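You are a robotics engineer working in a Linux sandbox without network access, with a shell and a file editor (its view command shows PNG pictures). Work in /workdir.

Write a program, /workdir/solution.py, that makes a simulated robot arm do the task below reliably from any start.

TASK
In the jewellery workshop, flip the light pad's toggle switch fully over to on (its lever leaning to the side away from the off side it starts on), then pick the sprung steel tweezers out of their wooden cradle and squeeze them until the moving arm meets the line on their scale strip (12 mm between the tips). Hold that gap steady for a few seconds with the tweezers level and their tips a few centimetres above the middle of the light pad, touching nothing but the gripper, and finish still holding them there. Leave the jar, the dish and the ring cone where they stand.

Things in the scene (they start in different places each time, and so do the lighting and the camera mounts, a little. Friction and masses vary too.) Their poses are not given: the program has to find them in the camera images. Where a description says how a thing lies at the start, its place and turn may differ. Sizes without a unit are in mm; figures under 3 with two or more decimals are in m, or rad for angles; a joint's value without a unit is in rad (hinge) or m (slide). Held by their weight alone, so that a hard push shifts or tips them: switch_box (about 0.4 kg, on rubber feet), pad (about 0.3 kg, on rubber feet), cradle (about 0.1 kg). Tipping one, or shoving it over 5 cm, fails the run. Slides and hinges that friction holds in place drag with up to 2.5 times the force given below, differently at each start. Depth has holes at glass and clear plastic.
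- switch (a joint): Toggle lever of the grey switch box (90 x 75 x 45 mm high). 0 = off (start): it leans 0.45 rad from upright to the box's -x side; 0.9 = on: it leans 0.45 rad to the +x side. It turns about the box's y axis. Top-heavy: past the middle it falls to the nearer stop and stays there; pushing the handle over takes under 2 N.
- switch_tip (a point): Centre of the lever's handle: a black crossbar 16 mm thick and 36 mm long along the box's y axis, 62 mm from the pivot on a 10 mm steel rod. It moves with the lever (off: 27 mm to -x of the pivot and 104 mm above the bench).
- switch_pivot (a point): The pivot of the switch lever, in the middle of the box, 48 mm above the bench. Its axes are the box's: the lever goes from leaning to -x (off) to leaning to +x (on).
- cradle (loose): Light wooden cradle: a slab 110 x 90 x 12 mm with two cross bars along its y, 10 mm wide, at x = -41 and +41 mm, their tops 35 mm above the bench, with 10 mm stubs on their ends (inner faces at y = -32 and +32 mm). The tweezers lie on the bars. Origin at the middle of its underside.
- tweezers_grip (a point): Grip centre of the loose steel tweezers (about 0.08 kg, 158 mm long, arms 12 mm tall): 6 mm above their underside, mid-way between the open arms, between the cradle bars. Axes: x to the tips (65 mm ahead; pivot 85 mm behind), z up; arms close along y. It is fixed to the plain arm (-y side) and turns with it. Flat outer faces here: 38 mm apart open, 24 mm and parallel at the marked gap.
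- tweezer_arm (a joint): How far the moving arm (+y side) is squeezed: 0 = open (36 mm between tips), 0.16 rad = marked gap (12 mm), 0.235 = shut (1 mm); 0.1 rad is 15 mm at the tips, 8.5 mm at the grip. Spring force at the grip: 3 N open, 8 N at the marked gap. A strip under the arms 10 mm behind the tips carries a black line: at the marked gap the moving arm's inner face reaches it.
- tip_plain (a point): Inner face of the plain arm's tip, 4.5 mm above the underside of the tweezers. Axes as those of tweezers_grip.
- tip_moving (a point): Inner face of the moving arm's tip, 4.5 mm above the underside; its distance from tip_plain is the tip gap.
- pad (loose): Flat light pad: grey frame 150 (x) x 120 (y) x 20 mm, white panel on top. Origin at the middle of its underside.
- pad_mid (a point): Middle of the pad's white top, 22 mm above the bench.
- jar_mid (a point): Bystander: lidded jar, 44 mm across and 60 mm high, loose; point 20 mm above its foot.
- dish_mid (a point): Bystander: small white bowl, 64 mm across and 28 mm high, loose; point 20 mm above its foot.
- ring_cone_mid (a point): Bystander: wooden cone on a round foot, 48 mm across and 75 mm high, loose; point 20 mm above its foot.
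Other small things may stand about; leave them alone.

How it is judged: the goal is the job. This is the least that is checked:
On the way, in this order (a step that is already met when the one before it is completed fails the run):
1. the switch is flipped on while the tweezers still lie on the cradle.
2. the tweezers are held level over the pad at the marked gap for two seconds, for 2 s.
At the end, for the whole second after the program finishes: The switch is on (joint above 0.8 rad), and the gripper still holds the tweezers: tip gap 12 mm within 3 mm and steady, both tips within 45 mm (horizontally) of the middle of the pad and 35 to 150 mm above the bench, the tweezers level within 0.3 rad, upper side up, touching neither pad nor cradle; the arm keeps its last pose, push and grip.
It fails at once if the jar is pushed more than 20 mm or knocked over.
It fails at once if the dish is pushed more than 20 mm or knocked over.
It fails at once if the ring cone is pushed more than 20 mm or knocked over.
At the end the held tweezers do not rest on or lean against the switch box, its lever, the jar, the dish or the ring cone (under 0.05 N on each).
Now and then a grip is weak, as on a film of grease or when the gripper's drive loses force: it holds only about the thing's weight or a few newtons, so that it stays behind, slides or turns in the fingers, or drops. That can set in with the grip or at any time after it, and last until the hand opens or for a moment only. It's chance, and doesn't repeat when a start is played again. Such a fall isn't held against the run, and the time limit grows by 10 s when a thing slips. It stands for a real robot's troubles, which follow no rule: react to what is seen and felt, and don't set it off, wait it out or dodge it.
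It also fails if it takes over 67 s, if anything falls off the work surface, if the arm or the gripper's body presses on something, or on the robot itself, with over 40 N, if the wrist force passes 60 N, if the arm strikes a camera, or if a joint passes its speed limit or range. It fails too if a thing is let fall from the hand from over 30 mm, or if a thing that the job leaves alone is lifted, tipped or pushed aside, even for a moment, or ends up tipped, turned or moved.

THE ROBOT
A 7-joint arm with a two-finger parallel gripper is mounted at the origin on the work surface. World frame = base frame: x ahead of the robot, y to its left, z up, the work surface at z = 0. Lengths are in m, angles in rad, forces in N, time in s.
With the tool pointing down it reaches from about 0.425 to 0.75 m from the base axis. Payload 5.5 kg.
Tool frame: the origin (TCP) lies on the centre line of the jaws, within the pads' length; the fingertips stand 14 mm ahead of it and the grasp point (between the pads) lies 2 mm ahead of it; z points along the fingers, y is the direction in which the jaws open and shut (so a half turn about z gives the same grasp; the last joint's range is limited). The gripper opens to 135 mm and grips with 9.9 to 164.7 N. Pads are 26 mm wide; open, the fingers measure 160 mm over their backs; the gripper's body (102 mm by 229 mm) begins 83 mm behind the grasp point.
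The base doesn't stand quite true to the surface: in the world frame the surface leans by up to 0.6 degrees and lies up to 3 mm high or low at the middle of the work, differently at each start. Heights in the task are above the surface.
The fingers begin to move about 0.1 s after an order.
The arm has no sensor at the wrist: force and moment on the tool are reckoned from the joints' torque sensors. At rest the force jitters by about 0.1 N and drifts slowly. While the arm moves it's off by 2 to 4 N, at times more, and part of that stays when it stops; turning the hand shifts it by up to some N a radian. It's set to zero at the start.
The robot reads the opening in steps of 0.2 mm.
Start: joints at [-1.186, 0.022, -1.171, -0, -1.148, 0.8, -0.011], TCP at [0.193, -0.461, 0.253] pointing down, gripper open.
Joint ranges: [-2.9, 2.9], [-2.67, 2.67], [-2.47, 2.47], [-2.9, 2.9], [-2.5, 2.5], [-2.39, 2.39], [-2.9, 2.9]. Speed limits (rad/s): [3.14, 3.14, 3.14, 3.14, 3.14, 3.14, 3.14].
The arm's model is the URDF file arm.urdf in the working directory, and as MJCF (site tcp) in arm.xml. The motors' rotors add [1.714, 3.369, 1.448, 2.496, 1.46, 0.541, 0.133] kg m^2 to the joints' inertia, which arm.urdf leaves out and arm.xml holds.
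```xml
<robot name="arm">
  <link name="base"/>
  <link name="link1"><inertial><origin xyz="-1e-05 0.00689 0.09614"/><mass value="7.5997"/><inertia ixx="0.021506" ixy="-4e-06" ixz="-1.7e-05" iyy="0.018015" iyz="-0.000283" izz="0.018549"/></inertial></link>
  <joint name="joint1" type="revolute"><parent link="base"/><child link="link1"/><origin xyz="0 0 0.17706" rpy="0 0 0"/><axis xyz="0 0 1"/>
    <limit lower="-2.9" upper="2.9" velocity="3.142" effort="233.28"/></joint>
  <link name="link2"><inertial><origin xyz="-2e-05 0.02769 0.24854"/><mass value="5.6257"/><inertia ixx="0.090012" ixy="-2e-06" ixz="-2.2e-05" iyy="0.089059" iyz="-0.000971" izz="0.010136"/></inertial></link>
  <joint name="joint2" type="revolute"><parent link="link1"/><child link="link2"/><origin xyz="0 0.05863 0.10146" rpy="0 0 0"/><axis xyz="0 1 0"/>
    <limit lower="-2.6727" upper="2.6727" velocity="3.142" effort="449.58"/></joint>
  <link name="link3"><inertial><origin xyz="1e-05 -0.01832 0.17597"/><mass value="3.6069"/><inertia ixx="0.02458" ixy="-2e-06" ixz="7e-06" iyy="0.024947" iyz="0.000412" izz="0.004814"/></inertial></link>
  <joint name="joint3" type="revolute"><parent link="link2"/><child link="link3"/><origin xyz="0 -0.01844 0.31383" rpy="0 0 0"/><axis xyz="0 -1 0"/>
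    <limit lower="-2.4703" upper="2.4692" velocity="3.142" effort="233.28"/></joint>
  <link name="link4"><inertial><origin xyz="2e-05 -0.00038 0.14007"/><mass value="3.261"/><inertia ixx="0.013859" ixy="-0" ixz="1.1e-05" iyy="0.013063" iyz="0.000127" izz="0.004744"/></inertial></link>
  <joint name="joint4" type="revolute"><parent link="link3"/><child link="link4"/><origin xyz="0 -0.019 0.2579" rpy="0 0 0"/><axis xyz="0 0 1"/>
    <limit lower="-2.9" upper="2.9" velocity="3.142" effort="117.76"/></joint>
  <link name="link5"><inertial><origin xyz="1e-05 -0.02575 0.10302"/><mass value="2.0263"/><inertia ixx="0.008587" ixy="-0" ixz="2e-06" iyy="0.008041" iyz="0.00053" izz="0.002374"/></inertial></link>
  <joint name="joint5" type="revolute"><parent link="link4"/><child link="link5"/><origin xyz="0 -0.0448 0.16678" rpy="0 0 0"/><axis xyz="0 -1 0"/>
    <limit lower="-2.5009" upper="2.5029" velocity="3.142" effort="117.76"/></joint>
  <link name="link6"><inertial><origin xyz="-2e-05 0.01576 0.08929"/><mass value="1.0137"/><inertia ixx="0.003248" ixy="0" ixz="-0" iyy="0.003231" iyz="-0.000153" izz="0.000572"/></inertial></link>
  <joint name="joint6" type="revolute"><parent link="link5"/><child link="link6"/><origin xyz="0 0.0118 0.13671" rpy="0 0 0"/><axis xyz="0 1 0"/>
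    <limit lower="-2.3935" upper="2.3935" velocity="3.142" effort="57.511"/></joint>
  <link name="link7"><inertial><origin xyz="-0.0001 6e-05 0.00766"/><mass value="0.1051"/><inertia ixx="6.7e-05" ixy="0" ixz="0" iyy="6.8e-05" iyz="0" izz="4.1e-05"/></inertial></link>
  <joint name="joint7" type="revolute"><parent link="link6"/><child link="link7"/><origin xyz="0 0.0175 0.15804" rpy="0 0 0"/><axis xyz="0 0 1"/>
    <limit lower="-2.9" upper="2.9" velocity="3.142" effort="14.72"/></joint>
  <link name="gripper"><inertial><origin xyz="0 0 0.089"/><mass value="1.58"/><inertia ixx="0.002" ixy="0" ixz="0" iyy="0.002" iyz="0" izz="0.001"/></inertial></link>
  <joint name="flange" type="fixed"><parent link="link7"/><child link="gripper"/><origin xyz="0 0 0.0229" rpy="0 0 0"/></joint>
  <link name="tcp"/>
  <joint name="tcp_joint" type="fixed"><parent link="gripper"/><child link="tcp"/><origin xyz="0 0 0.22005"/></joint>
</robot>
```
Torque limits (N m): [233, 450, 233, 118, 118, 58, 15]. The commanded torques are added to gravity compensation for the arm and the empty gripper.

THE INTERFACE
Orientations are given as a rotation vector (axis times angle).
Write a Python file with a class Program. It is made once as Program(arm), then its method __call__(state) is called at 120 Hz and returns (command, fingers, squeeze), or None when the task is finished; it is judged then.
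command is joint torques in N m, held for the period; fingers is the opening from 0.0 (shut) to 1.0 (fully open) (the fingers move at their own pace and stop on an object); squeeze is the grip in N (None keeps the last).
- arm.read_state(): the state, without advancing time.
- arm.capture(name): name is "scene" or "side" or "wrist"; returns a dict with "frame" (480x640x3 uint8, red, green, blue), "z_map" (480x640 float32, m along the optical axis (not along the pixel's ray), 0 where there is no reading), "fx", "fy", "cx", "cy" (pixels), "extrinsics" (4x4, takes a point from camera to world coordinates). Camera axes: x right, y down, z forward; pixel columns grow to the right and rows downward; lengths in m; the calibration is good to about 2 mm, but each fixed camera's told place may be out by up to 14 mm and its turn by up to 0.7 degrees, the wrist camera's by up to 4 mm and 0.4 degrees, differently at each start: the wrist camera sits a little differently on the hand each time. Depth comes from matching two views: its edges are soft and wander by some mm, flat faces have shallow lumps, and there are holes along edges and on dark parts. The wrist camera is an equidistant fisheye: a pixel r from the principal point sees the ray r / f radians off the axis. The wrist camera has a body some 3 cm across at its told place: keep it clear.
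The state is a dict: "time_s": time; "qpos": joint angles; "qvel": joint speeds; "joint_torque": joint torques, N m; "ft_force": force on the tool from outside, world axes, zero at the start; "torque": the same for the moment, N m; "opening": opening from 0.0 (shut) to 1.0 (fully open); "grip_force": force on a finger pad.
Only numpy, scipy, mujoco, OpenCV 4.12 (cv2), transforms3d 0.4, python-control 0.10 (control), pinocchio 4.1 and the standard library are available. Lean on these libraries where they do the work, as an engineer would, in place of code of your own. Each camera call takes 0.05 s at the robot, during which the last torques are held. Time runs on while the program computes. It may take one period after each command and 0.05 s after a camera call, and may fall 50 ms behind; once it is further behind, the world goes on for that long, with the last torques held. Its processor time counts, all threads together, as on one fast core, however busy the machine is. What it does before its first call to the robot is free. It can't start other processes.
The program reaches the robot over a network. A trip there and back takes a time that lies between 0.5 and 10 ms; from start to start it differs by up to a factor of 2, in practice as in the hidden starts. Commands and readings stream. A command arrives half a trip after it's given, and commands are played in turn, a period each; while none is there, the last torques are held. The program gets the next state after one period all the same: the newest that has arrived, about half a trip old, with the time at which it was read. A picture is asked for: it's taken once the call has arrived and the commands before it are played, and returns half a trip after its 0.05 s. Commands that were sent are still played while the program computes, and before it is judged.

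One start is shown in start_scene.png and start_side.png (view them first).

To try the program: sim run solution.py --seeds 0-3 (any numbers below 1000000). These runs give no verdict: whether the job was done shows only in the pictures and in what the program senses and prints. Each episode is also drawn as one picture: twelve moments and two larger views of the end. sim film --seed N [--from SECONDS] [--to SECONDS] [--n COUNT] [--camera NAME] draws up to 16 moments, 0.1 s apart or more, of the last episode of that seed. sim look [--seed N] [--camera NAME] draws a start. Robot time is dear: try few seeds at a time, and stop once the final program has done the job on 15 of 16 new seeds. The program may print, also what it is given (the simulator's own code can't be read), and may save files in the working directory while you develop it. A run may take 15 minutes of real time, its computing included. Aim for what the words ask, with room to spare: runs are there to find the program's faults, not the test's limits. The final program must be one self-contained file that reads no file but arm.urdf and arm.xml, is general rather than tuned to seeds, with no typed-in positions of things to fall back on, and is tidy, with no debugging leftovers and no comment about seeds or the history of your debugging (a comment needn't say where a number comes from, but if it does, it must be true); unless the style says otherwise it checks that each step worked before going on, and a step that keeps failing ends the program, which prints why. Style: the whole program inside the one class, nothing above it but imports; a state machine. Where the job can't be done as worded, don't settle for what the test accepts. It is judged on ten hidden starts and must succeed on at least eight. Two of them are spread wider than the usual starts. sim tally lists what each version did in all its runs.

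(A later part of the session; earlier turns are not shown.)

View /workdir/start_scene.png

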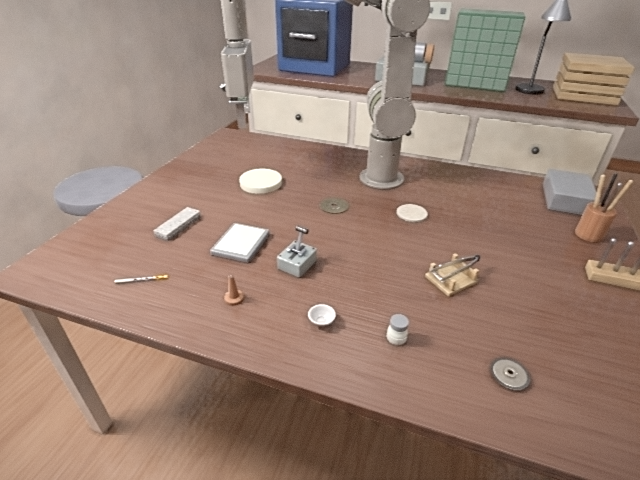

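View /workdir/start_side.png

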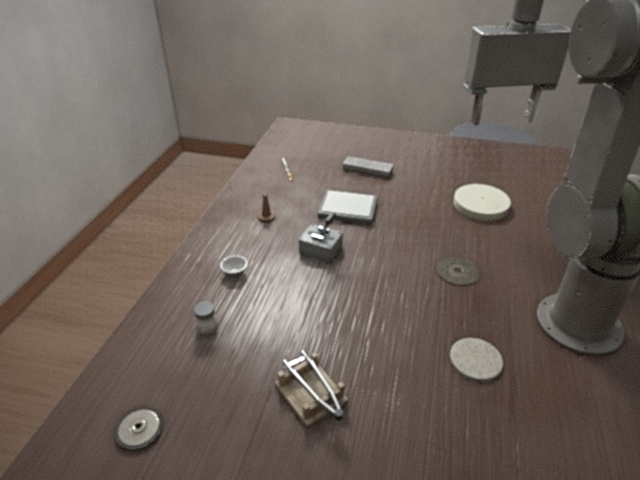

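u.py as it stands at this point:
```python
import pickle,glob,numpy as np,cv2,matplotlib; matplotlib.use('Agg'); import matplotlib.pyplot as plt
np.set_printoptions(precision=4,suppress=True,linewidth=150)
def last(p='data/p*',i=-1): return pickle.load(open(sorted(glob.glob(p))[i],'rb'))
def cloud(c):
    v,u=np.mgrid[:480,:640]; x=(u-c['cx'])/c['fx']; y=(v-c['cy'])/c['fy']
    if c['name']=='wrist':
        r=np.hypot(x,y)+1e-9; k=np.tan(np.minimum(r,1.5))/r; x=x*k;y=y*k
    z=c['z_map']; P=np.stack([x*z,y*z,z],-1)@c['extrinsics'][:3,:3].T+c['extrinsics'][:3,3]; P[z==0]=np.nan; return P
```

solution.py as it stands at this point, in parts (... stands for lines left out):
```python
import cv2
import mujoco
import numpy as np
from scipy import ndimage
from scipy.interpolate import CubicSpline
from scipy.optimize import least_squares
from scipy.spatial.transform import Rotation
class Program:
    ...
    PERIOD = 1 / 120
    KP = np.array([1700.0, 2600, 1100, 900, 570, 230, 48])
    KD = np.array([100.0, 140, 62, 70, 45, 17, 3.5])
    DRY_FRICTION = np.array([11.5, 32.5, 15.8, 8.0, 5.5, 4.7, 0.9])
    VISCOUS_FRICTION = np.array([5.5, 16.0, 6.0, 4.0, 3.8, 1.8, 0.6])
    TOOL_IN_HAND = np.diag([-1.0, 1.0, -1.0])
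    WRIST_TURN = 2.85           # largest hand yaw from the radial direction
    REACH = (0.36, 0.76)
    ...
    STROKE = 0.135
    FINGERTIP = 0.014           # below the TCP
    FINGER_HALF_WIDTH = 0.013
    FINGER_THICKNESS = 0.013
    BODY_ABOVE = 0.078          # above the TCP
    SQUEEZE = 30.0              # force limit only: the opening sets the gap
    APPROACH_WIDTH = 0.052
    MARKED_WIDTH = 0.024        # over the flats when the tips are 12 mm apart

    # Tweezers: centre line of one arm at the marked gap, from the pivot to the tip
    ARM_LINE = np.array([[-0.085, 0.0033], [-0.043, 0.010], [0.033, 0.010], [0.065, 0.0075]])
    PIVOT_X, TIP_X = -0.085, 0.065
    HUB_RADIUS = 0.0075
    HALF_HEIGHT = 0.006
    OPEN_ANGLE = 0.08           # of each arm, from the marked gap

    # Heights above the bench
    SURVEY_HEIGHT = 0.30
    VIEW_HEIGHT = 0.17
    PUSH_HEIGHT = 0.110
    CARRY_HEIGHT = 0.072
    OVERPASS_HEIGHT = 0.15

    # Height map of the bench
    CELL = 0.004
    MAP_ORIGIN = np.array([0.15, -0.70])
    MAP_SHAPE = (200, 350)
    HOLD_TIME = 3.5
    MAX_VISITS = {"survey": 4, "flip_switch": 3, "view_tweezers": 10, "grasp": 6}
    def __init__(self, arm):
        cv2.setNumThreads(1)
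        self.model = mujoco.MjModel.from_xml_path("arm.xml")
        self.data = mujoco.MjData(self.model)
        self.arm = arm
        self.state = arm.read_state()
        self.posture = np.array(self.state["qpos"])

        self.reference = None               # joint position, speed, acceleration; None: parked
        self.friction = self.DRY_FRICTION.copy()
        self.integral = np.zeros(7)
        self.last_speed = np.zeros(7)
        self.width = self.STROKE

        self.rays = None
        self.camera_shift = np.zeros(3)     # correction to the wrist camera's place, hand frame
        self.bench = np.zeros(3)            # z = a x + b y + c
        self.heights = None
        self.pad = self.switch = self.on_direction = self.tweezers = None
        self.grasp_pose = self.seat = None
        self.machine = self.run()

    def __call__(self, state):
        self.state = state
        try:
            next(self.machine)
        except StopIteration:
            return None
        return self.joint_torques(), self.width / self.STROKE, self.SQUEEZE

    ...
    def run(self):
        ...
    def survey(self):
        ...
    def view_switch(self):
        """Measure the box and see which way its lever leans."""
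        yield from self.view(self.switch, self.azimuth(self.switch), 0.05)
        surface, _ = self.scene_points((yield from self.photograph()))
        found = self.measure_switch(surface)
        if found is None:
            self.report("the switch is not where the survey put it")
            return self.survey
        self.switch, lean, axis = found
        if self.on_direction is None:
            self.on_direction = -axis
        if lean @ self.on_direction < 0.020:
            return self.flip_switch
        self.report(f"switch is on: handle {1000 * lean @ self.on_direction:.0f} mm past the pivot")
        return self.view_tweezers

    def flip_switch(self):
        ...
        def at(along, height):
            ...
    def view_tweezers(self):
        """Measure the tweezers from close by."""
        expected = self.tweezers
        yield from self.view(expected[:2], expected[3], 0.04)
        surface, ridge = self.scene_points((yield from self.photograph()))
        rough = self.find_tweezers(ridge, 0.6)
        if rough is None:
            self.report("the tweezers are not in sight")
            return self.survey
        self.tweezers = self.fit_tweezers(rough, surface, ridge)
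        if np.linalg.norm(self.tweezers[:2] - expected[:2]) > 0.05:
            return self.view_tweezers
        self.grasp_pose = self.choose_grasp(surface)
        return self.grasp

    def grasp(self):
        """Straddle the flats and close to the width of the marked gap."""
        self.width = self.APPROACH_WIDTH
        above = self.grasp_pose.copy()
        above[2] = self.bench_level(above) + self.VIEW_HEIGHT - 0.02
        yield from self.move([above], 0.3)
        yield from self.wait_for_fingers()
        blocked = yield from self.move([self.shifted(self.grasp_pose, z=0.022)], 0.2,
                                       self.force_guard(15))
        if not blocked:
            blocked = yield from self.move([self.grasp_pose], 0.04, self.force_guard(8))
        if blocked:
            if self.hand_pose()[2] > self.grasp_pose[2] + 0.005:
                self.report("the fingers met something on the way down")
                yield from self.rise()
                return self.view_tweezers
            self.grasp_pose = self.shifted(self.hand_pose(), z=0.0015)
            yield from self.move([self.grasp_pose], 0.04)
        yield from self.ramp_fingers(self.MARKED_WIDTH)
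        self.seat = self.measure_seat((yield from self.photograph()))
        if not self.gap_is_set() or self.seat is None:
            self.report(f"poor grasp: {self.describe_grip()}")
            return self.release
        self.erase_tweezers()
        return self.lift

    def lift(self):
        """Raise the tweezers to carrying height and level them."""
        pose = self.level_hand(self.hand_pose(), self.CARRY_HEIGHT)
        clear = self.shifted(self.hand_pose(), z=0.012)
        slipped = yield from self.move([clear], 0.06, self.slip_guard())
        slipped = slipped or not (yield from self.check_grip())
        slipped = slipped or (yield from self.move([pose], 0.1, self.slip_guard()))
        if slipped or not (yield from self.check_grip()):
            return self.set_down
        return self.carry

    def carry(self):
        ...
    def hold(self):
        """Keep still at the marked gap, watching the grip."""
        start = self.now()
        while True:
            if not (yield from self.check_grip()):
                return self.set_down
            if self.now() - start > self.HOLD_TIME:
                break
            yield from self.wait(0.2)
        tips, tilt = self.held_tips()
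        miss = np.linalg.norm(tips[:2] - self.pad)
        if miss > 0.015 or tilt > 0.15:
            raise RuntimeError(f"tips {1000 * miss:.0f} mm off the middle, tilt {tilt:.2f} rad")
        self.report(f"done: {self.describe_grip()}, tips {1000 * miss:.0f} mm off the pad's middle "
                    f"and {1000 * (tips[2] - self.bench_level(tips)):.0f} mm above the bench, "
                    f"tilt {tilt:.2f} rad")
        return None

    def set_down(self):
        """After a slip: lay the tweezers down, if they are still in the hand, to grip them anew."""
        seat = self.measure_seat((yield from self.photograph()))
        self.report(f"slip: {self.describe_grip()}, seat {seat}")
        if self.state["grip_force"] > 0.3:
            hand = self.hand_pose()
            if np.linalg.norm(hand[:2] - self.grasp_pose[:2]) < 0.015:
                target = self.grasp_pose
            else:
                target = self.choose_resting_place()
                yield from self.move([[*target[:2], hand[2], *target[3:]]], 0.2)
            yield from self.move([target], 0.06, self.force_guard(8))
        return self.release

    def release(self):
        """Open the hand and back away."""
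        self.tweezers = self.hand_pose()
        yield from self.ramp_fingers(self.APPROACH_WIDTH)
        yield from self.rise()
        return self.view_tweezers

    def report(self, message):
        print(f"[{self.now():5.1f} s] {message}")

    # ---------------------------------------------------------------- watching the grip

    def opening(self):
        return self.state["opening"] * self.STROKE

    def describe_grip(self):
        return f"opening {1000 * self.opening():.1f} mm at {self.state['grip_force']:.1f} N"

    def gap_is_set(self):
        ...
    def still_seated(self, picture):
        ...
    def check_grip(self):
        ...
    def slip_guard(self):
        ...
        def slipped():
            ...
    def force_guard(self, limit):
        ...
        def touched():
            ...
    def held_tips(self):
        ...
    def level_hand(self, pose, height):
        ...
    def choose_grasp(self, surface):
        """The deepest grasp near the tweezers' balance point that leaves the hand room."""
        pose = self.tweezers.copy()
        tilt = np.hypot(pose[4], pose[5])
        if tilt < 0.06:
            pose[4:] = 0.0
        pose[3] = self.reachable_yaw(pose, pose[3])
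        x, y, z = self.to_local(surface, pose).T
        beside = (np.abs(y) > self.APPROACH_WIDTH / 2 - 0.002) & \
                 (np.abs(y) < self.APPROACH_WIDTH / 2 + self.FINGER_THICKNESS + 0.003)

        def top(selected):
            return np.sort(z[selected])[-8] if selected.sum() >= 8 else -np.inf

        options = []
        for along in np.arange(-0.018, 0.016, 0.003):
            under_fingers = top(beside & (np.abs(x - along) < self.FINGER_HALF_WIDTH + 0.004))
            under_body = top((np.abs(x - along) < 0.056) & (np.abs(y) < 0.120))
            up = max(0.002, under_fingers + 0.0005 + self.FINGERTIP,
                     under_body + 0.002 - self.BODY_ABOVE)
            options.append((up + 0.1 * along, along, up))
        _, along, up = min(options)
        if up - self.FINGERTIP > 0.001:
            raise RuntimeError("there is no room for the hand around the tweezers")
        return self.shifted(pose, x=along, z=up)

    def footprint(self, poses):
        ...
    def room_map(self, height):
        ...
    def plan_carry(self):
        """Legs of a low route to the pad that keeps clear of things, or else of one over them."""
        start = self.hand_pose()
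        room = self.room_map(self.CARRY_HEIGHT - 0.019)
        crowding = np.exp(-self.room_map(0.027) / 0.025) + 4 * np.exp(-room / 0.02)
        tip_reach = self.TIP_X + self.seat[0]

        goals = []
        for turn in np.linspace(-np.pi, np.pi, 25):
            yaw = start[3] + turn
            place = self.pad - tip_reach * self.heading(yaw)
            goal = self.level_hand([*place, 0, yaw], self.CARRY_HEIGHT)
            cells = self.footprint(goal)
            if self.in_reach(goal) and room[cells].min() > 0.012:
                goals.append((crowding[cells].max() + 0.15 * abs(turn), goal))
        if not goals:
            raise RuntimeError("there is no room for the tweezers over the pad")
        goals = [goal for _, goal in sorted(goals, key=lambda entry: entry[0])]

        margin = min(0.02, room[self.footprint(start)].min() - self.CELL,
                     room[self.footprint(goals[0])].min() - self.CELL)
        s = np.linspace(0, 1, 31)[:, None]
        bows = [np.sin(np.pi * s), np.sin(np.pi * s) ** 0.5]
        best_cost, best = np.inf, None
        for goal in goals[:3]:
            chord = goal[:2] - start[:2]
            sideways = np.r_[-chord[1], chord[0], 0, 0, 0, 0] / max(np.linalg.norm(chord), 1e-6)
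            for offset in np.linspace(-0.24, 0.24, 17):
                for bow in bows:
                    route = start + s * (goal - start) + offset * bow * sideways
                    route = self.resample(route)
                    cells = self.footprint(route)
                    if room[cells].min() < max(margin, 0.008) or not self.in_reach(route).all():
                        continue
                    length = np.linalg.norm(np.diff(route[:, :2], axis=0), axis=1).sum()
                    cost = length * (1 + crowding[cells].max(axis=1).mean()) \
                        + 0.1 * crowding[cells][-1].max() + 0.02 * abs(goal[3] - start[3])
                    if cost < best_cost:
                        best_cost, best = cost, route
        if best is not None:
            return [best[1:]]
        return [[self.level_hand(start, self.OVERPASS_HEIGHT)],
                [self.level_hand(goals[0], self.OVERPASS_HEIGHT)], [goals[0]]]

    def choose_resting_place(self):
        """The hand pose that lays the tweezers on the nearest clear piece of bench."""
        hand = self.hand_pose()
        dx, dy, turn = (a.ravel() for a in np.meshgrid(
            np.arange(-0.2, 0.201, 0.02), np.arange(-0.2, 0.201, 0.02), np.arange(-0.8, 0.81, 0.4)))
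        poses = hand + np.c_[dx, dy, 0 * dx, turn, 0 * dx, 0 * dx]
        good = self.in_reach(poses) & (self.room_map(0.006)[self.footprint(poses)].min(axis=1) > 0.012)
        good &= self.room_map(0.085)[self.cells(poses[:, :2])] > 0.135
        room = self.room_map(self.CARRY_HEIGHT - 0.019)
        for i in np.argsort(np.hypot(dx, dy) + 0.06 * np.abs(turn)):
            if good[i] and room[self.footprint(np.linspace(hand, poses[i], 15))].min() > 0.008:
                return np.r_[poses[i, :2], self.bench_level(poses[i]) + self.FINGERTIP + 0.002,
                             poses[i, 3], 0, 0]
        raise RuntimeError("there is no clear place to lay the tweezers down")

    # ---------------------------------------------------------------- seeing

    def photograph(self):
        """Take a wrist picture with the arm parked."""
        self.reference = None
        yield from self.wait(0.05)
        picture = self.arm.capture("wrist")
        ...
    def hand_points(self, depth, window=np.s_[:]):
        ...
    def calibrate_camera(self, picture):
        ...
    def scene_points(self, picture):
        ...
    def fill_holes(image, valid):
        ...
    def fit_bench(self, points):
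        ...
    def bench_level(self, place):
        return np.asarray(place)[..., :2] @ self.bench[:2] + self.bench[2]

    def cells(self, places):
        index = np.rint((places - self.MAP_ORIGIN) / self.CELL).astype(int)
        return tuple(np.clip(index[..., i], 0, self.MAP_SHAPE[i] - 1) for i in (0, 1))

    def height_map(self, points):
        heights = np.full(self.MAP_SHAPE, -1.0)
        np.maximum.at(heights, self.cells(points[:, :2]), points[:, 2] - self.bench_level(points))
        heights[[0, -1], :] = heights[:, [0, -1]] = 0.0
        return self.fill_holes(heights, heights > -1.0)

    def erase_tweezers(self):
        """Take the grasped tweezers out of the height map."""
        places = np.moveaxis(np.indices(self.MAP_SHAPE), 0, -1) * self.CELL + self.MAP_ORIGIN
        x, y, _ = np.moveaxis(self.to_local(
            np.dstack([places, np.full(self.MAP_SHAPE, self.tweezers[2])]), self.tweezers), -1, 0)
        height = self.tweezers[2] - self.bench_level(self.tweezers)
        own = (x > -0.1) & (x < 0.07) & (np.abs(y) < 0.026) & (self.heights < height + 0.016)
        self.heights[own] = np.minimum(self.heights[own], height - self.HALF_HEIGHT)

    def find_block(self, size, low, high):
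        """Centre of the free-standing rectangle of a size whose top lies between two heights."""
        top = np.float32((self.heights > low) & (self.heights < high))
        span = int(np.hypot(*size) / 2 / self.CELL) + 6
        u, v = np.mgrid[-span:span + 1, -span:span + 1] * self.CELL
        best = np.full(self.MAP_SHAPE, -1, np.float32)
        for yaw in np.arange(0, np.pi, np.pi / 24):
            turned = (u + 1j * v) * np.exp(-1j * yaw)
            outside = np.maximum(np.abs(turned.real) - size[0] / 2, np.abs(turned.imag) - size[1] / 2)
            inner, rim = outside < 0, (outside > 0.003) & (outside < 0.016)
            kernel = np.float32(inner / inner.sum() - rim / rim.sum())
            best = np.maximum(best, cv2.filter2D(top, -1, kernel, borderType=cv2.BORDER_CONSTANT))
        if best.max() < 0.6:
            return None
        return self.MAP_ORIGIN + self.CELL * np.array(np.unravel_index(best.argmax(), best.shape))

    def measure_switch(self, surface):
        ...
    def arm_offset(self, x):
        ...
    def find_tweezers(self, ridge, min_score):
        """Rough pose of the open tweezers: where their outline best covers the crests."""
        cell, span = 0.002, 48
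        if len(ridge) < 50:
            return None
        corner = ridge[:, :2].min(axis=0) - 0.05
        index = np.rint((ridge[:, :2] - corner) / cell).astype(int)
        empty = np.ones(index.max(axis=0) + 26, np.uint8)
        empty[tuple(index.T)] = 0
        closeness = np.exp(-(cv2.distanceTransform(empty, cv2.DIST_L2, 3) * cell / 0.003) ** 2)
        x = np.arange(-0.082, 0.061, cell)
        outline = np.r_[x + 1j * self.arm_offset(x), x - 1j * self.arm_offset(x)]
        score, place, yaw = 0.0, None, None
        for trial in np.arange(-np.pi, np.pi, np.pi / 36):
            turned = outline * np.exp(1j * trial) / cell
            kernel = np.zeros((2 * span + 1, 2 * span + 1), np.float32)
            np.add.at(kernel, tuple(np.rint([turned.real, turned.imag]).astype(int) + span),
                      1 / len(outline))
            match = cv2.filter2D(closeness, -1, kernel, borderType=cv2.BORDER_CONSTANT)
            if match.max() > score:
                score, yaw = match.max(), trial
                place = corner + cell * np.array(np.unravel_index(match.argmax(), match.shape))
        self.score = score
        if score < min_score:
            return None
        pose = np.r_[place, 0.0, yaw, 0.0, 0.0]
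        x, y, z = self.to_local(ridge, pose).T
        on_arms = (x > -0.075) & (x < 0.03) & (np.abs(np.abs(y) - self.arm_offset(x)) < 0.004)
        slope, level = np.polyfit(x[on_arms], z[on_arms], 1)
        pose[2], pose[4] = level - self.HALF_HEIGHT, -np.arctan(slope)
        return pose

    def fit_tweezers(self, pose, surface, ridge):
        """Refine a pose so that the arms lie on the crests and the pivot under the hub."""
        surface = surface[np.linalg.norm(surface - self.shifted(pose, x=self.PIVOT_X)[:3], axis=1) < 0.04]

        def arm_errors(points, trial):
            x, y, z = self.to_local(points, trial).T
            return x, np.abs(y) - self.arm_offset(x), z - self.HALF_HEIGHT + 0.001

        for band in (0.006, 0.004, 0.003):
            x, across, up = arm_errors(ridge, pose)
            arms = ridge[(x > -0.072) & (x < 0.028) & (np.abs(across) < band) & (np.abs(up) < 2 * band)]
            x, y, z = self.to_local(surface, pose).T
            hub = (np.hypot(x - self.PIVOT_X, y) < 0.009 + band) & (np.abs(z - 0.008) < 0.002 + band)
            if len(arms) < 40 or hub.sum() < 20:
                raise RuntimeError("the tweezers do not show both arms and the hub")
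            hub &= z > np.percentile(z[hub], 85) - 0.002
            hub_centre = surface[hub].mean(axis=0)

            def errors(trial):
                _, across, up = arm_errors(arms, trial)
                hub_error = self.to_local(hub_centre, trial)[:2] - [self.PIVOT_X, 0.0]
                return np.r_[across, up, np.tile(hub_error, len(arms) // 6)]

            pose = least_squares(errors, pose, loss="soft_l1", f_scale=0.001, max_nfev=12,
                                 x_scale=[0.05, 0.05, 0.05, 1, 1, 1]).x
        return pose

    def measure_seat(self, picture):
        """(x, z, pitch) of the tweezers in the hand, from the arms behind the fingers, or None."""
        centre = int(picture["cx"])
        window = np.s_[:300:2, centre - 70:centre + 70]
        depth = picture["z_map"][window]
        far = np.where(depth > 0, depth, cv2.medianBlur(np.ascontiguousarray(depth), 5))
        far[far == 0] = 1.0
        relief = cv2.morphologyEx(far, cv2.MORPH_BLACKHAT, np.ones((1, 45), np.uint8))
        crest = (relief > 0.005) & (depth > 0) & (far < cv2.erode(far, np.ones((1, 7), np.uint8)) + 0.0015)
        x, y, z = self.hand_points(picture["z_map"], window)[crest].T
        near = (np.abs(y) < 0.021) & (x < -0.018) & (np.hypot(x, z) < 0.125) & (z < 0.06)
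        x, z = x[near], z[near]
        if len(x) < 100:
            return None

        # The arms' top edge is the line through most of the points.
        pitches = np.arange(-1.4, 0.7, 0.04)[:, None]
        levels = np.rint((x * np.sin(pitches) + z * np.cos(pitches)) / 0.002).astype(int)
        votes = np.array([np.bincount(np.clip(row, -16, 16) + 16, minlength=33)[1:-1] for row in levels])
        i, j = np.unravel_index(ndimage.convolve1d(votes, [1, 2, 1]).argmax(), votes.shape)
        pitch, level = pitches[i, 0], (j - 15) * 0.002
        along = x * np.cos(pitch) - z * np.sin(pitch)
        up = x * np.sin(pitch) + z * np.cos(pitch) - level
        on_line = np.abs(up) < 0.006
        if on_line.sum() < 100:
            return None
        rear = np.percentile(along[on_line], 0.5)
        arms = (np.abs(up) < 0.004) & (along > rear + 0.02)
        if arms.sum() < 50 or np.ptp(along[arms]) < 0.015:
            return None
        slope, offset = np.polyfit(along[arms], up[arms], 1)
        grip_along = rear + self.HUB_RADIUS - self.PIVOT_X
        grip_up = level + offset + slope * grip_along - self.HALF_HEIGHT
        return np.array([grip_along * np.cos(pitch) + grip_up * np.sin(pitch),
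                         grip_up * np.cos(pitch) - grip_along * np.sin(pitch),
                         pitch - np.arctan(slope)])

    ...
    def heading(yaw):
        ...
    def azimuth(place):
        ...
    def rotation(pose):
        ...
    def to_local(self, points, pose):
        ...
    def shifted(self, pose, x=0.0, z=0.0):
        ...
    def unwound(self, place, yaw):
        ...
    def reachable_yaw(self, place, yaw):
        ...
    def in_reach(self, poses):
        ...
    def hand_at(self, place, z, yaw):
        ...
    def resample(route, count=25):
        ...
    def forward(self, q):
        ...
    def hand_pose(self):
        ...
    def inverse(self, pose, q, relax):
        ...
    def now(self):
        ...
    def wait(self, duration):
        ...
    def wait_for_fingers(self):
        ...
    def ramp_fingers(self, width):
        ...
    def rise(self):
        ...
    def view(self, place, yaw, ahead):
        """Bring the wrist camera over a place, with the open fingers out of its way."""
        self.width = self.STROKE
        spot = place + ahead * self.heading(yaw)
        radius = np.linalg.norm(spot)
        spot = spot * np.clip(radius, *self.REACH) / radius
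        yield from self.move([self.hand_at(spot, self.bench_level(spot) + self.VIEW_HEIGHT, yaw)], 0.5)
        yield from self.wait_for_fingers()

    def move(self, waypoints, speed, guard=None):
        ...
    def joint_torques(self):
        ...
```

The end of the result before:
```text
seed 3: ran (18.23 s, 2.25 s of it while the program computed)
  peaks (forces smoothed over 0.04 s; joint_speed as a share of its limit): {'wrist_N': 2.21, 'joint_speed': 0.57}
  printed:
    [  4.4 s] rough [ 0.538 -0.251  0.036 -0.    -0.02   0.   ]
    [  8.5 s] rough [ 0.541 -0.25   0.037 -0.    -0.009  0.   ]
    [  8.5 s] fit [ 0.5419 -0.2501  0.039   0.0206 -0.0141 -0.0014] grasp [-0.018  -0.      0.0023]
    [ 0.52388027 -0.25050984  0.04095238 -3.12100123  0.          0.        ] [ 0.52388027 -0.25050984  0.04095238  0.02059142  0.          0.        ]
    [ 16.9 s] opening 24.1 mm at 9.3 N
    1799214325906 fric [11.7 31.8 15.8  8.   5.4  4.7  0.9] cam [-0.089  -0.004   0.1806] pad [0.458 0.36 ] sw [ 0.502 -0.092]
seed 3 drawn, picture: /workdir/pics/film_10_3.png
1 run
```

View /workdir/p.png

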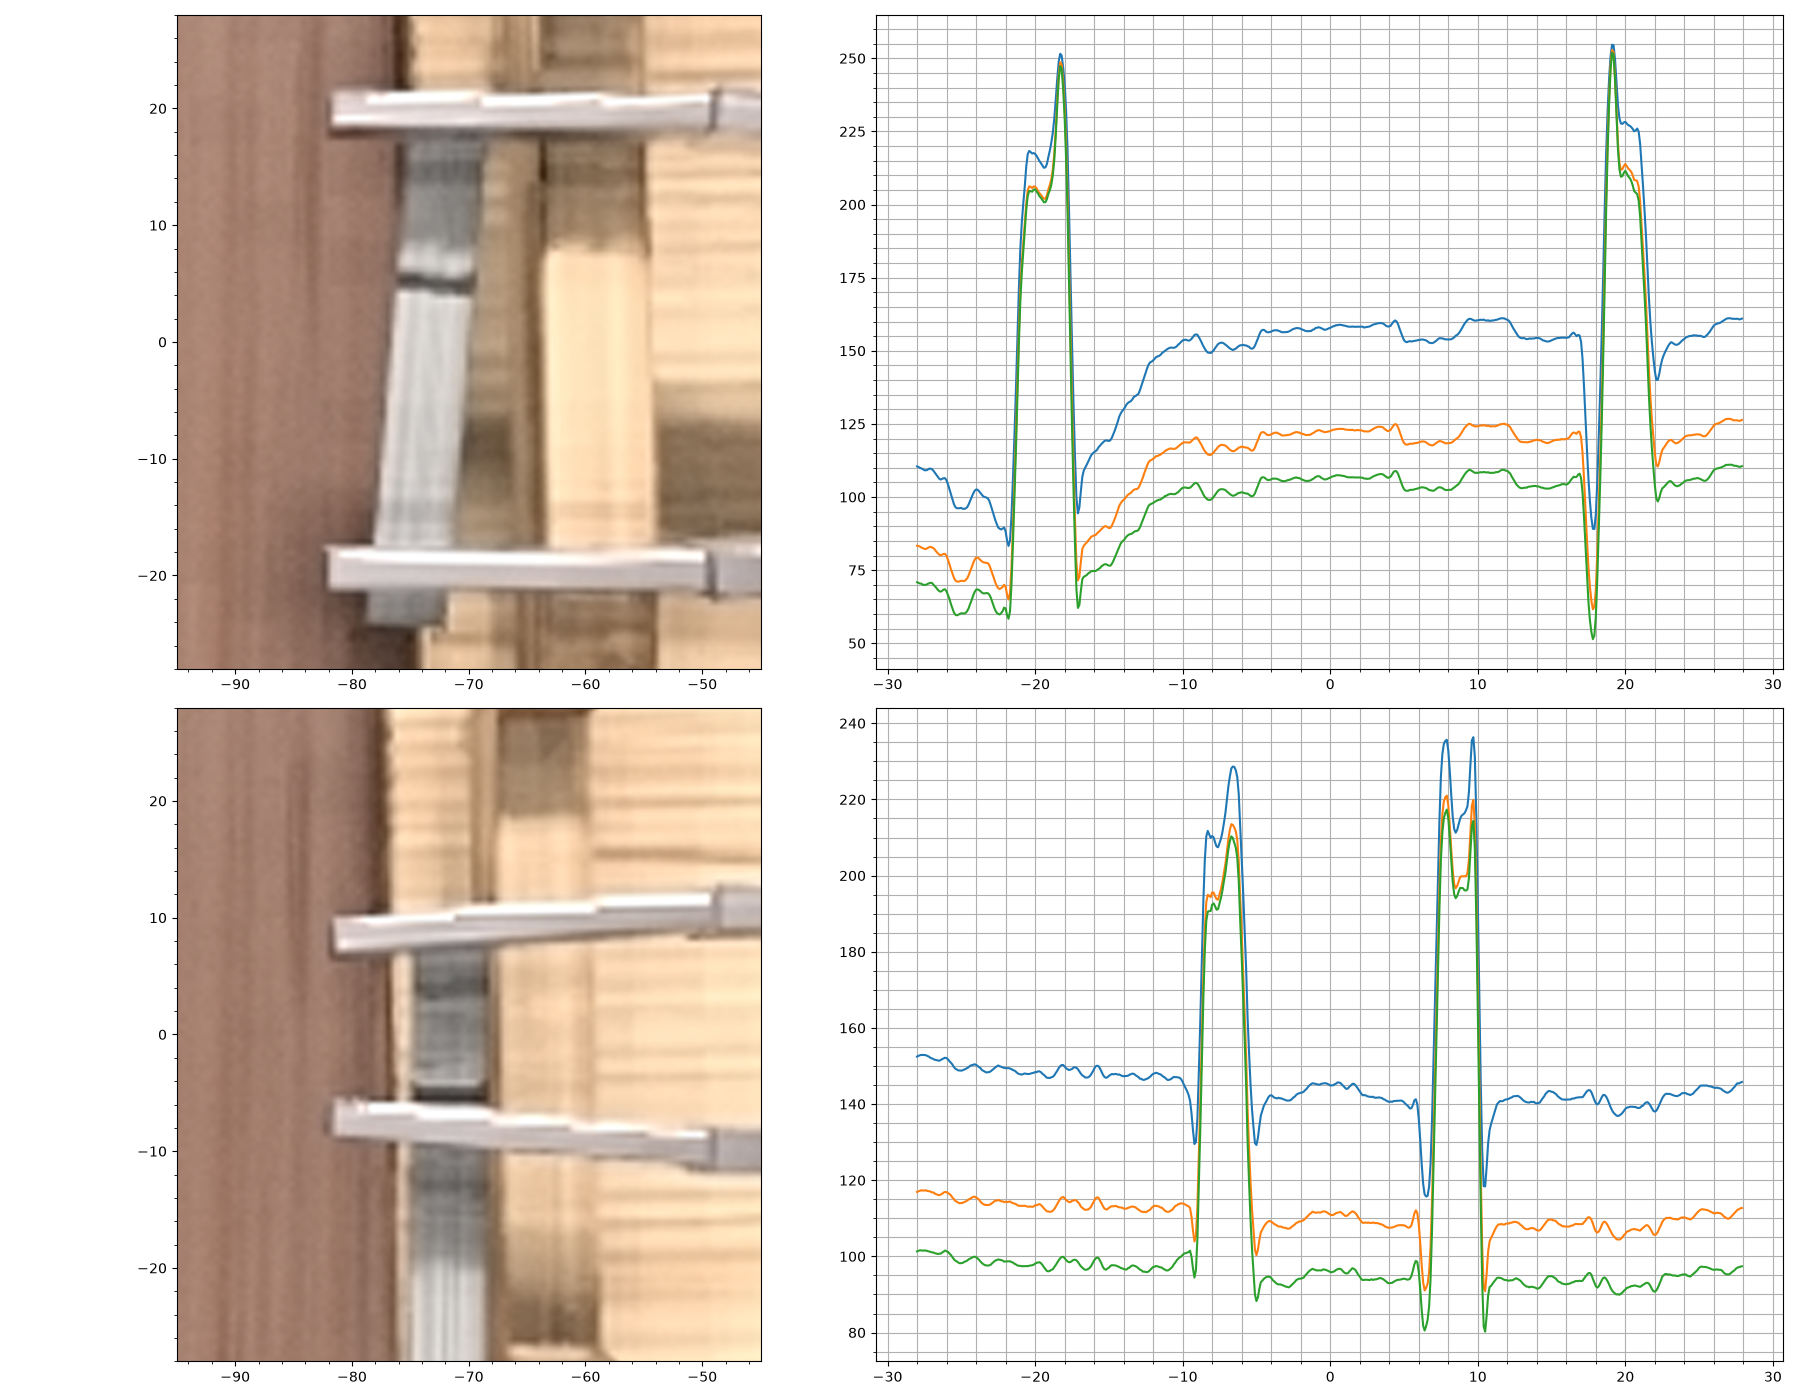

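```bash
cd /workdir; python - <<'E'
s=open('solution.py').read()
def rep(a,b):
    global s
    assert s.count(a)==1,(s.count(a),a); s=s.replace(a,b)
def block(start,end,new):
    global s
    a=s.index(start); b=s.index(end,a); s=s[:a]+new+s[b:]
rep('''12 mm apart
''','''12 mm apart
    FINGER_GIVE = 0.0002        # how far the spring pushes the fingers back
''')
rep("self.ramp_fingers(self.MARKED_WIDTH)","self.ramp_fingers(self.MARKED_WIDTH - self.FINGER_GIVE)")
rep("        self.score = score\n","")
rep("        self.camera_shift = np.zeros(3)     # correction to the wrist camera's place, hand frame\n","")
rep("        self.rays = None\n","        self.rays = self.camera_place = None    # of the wrist camera, in the hand frame\n")
rep("        self.width = self.STROKE\n\n        self.rays","        self.cruising = False\n        self.width = self.STROKE\n\n        self.rays")
rep('''        self.switch, lean, axis = found
''','''        self.switch, lean, axis = found
        sweep = np.linalg.norm(self.map_places() - self.switch, axis=-1) < 0.04
        self.heights[sweep] = self.LEVER_HEIGHT
''')
rep("    PUSH_HEIGHT = 0.110\n","    LEVER_HEIGHT = 0.118\n    PUSH_HEIGHT = 0.110\n")
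block("        rough = self.find_tweezers(ridge, 0.6)","        if np.linalg.norm(self.tweezers[:2] - exp",'''        rough = self.find_tweezers(ridge, 0.6)
        if rough is None:
            self.report("the tweezers are not in sight")
            return self.survey
        self.tweezers = self.fit_tweezers(rough, surface, ridge)
        if self.tweezers is None:
            self.report("the tweezers do not show both arms and the hub")
            self.tweezers = rough
            return self.view_tweezers
''')
rep('''                raise RuntimeError("the tweezers do not show both arms and the hub")''','''                return None''')
rep('''pivot under the hub."""''','''pivot under the hub, or None."""''')
block("    def lift(self)","        clear = self","""    def lift(self):
        \"\"\"Raise the tweezers to carrying height and level them.\"\"\"
        height = max(self.CARRY_HEIGHT, self.tweezers[2] - self.bench_level(self.tweezers) + 0.025)
        pose = self.level_hand(self.hand_pose(), height)
""")
block("    def set_down(self)","    def report",'''    def set_down(self):
        """After a slip: lay the tweezers down, if they are still in the hand, to grip them anew."""
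        seat = self.measure_seat((yield from self.photograph()))
        if self.state["grip_force"] < 0.3 and seat is None:
            self.report("slip: the tweezers have left the hand")
            return self.release
        pitch = 0.0 if seat is None else seat[2]
        self.report(f"slip: {self.describe_grip()}, turned {pitch:.2f} rad in the fingers")
        hand = self.hand_pose()
        target = self.grasp_pose
        if np.linalg.norm(hand[:2] - target[:2]) > 0.015:
            target = self.choose_resting_place(pitch)
            if target is None:
                target = self.lay_down_here(pitch)
            else:
                yield from self.move([[*target[:2], hand[2], *target[3:]]], 0.2)
        yield from self.move([target], 0.06, self.force_guard(8))
        return self.release

    def release(self):
        """Open the hand and back away."""
        self.tweezers = self.hand_pose()
        yield from self.ramp_fingers(self.APPROACH_WIDTH)
        yield from self.move([self.shifted(self.hand_pose(), z=0.02)], 0.15)
        yield from self.rise()
        return self.view_tweezers

''')
rep("np.arange(-0.018, 0.016, 0.003)","np.arange(-0.027, 0.019, 0.003)")
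rep("up + 0.1 * along","up + 0.15 * abs(along - self.GRASP_X)")
rep("    HUB_RADIUS","    GRASP_X = -0.018            # on the flats, towards the heavy hub\n    HUB_RADIUS")
rep('''np.exp(-room / 0.02)
''','''np.exp(-room / 0.02) \\
            + np.exp(-self.room_map(0.085) / 0.08)
''')
block("    def choose_resting_place","    # ---------------------------------------------------------------- seeing",'''    def choose_resting_place(self, pitch):
        """The hand pose that lays the tweezers on the nearest clear piece of bench, or None."""
        hand = self.hand_pose()
        lowest = hand[2] - self.bench_level(hand) - self.FINGERTIP - 0.08 * abs(np.sin(pitch))
        if lowest < 0.03:
            return None
        steps = np.arange(-0.2, 0.201, 0.02)
        dx, dy, turn = (a.ravel() for a in np.meshgrid(steps, steps, np.linspace(-0.8, 0.8, 5)))
        poses = hand + np.c_[dx, dy, 0 * dx, turn, 0 * dx, 0 * dx]
        good = self.in_reach(poses) & (self.room_map(0.006)[self.footprint(poses)].min(axis=1) > 0.02)
        good &= self.room_map(0.085)[self.cells(poses[:, :2])] > 0.135
        room = self.room_map(lowest - 0.003)
        for i in np.argsort(np.hypot(dx, dy) + 0.06 * np.abs(turn)):
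            if good[i] and room[self.footprint(np.linspace(hand, poses[i], 15))].min() > 0.008:
                z = self.bench_level(poses[i]) + self.FINGERTIP + 0.002
                return np.r_[poses[i, :2], z, poses[i, 3], 0.0, 0.0]
        return None

    def lay_down_here(self, pitch):
        """The lowest hand pose just ahead, where tweezers that hang by a pitch come to lie flat."""
        hand = self.hand_pose()
        place = hand[:2] + (self.GRASP_X - self.PIVOT_X) * (1 - np.cos(pitch)) * self.heading(hand[3])
        distance = np.linalg.norm(self.map_places() - place, axis=-1)
        height = max(self.heights[distance < 0.04].max() + self.FINGERTIP + 0.002,
                     self.heights[distance < 0.13].max() - self.BODY_ABOVE)
        return np.r_[place, min(hand[2], self.bench_level(place) + height), hand[3], 0.0, 0.0]

''')
rep("        places = np.moveaxis(np.indices(self.MAP_SHAPE), 0, -1) * self.CELL + self.MAP_ORIGIN\n        x, y, _ = np.moveaxis(self.to_local(\n            np.dstack([places, np.full(self.MAP_SHAPE, self.tweezers[2])]), self.tweezers), -1, 0)\n",
"        places = np.dstack([self.map_places(), np.full(self.MAP_SHAPE, self.tweezers[2])])\n        x, y, _ = np.moveaxis(self.to_local(places, self.tweezers), -1, 0)\n")
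rep("    def height_map(","    def map_places(self):\n        return np.moveaxis(np.indices(self.MAP_SHAPE), 0, -1) * self.CELL + self.MAP_ORIGIN\n\n    def height_map(")
open('solution.py','w').write(s)
E
cat > off.py <<'E'
from u import *
import solution,sys,re
src=open('solution.py').read().replace("        if score < min_score:","        self.score=score\n        if score < min_score:").replace("        if best.max() < 0.6:","        self.best=best\n        if best.max() < 0.6:")
ns={}; exec(src,ns); Program=ns['Program']
class A:
    def read_state(s): return dict(qpos=np.zeros(7),time_s=0)
    def capture(s,n): return s.c
def load(f):
    caps,log,x=pickle.load(open(f,'rb')); a=A(); p=Program(a); a.c=caps[0]; h=caps[0]['hand']; p.hand_pose=lambda:h; p.wait=lambda d:iter(())
    list(p.photograph()); p.camera_place=x['cam']; p.bench=x['bench']; p.heights=x['h']; return p,caps,log,x
if __name__=='__main__':
  fs=sorted(glob.glob('data/r*'))[int(sys.argv[1]):][:8]; fig,ax=plt.subplots(4,2,figsize=(20,18)); ax=ax.ravel()
  for f,b in zip(fs,ax):
    p,caps,log,x=load(f); V=[p.scene_points(c) for c in caps[:3]]; p.heights=p.height_map(np.vstack([v[0] for v in V])); out=[]
    for arg in [((.15,.12),.014,.029),((.09,.075),.037,.062)]:
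        c=p.find_block(*arg); out+=[p.best.max(),p.best[np.linalg.norm(p.map_places()-c,axis=-1)>.09].max()]
    R=np.vstack([v[1] for v in V]); t=p.find_tweezers(R,0); out.append(p.score); p.find_tweezers(R[np.linalg.norm(R[:,:2]-t[:2],axis=1)>.1],0); out.append(p.score)
    c=[c for c in caps[3:] if c['hand'][2]>.15][-1]; S,R2=p.scene_points(c); t=p.find_tweezers(R2,0); out.append(p.score); t=p.fit_tweezers(t,S,R2)
    L=p.to_local(S,t); hub=np.median(L[np.hypot(L[:,0]+.085,L[:,1])<.004,2])
    seats=np.array([p.measure_seat(c) for c in caps if c['hand'][2]<.1 and p.measure_seat(c) is not None])
    print(np.round(out,2),'hub',hub.round(4),'seat dev',abs(seats-seats[0]).max(0))
    b.imshow(p.heights,extent=[-.702,.698,.948,.148],cmap='turbo',vmin=0,vmax=.08); b.plot(R[:,1],R[:,0],'w,')
    if x['route'] is not None:
        r=np.vstack(x['route']); 
        for q in r[::3].tolist()+[r[-1]]: b.plot(q[1]+np.array([-.075,.083])*np.sin(q[3]),q[0]+np.array([-.075,.083])*np.cos(q[3]),'m')
  plt.tight_layout(); plt.savefig('p.png')
E
python off.py 0
```

View /workdir/p.png

```text
[0.9  0.86 0.85 0.35 0.96 0.37 0.96] hub 0.0096 seat dev [0.0006 0.0009 0.0201]
[0.95 0.88 0.79 0.32 0.97 0.46 0.94] hub 0.0102 seat dev [0.0006 0.0005 0.0144]
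[0.93 0.88 0.85 0.34 0.98 0.4  0.96] hub 0.0107 seat dev [0.0006 0.0009 0.015 ]
[0.95 0.88 0.86 0.32 0.95 0.42 0.97] hub 0.0104 seat dev [0.0007 0.0012 0.0171]
[0.93 0.87 0.77 0.34 0.95 0.39 0.86] hub 0.0092 seat dev [0.0003 0.001  0.0154]
[0.96 0.86 0.85 0.4  0.93 0.39 0.89] hub 0.0098 seat dev [0.0005 0.001  0.0153]
[0.91 0.88 0.83 0.34 0.95 0.38 0.86] hub 0.0103 seat dev [0.0009 0.001  0.0129]
[0.95 0.88 0.79 0.32 0.97 0.46 0.91] hub 0.0096 seat dev [0.001  0.0007 0.0178]
```

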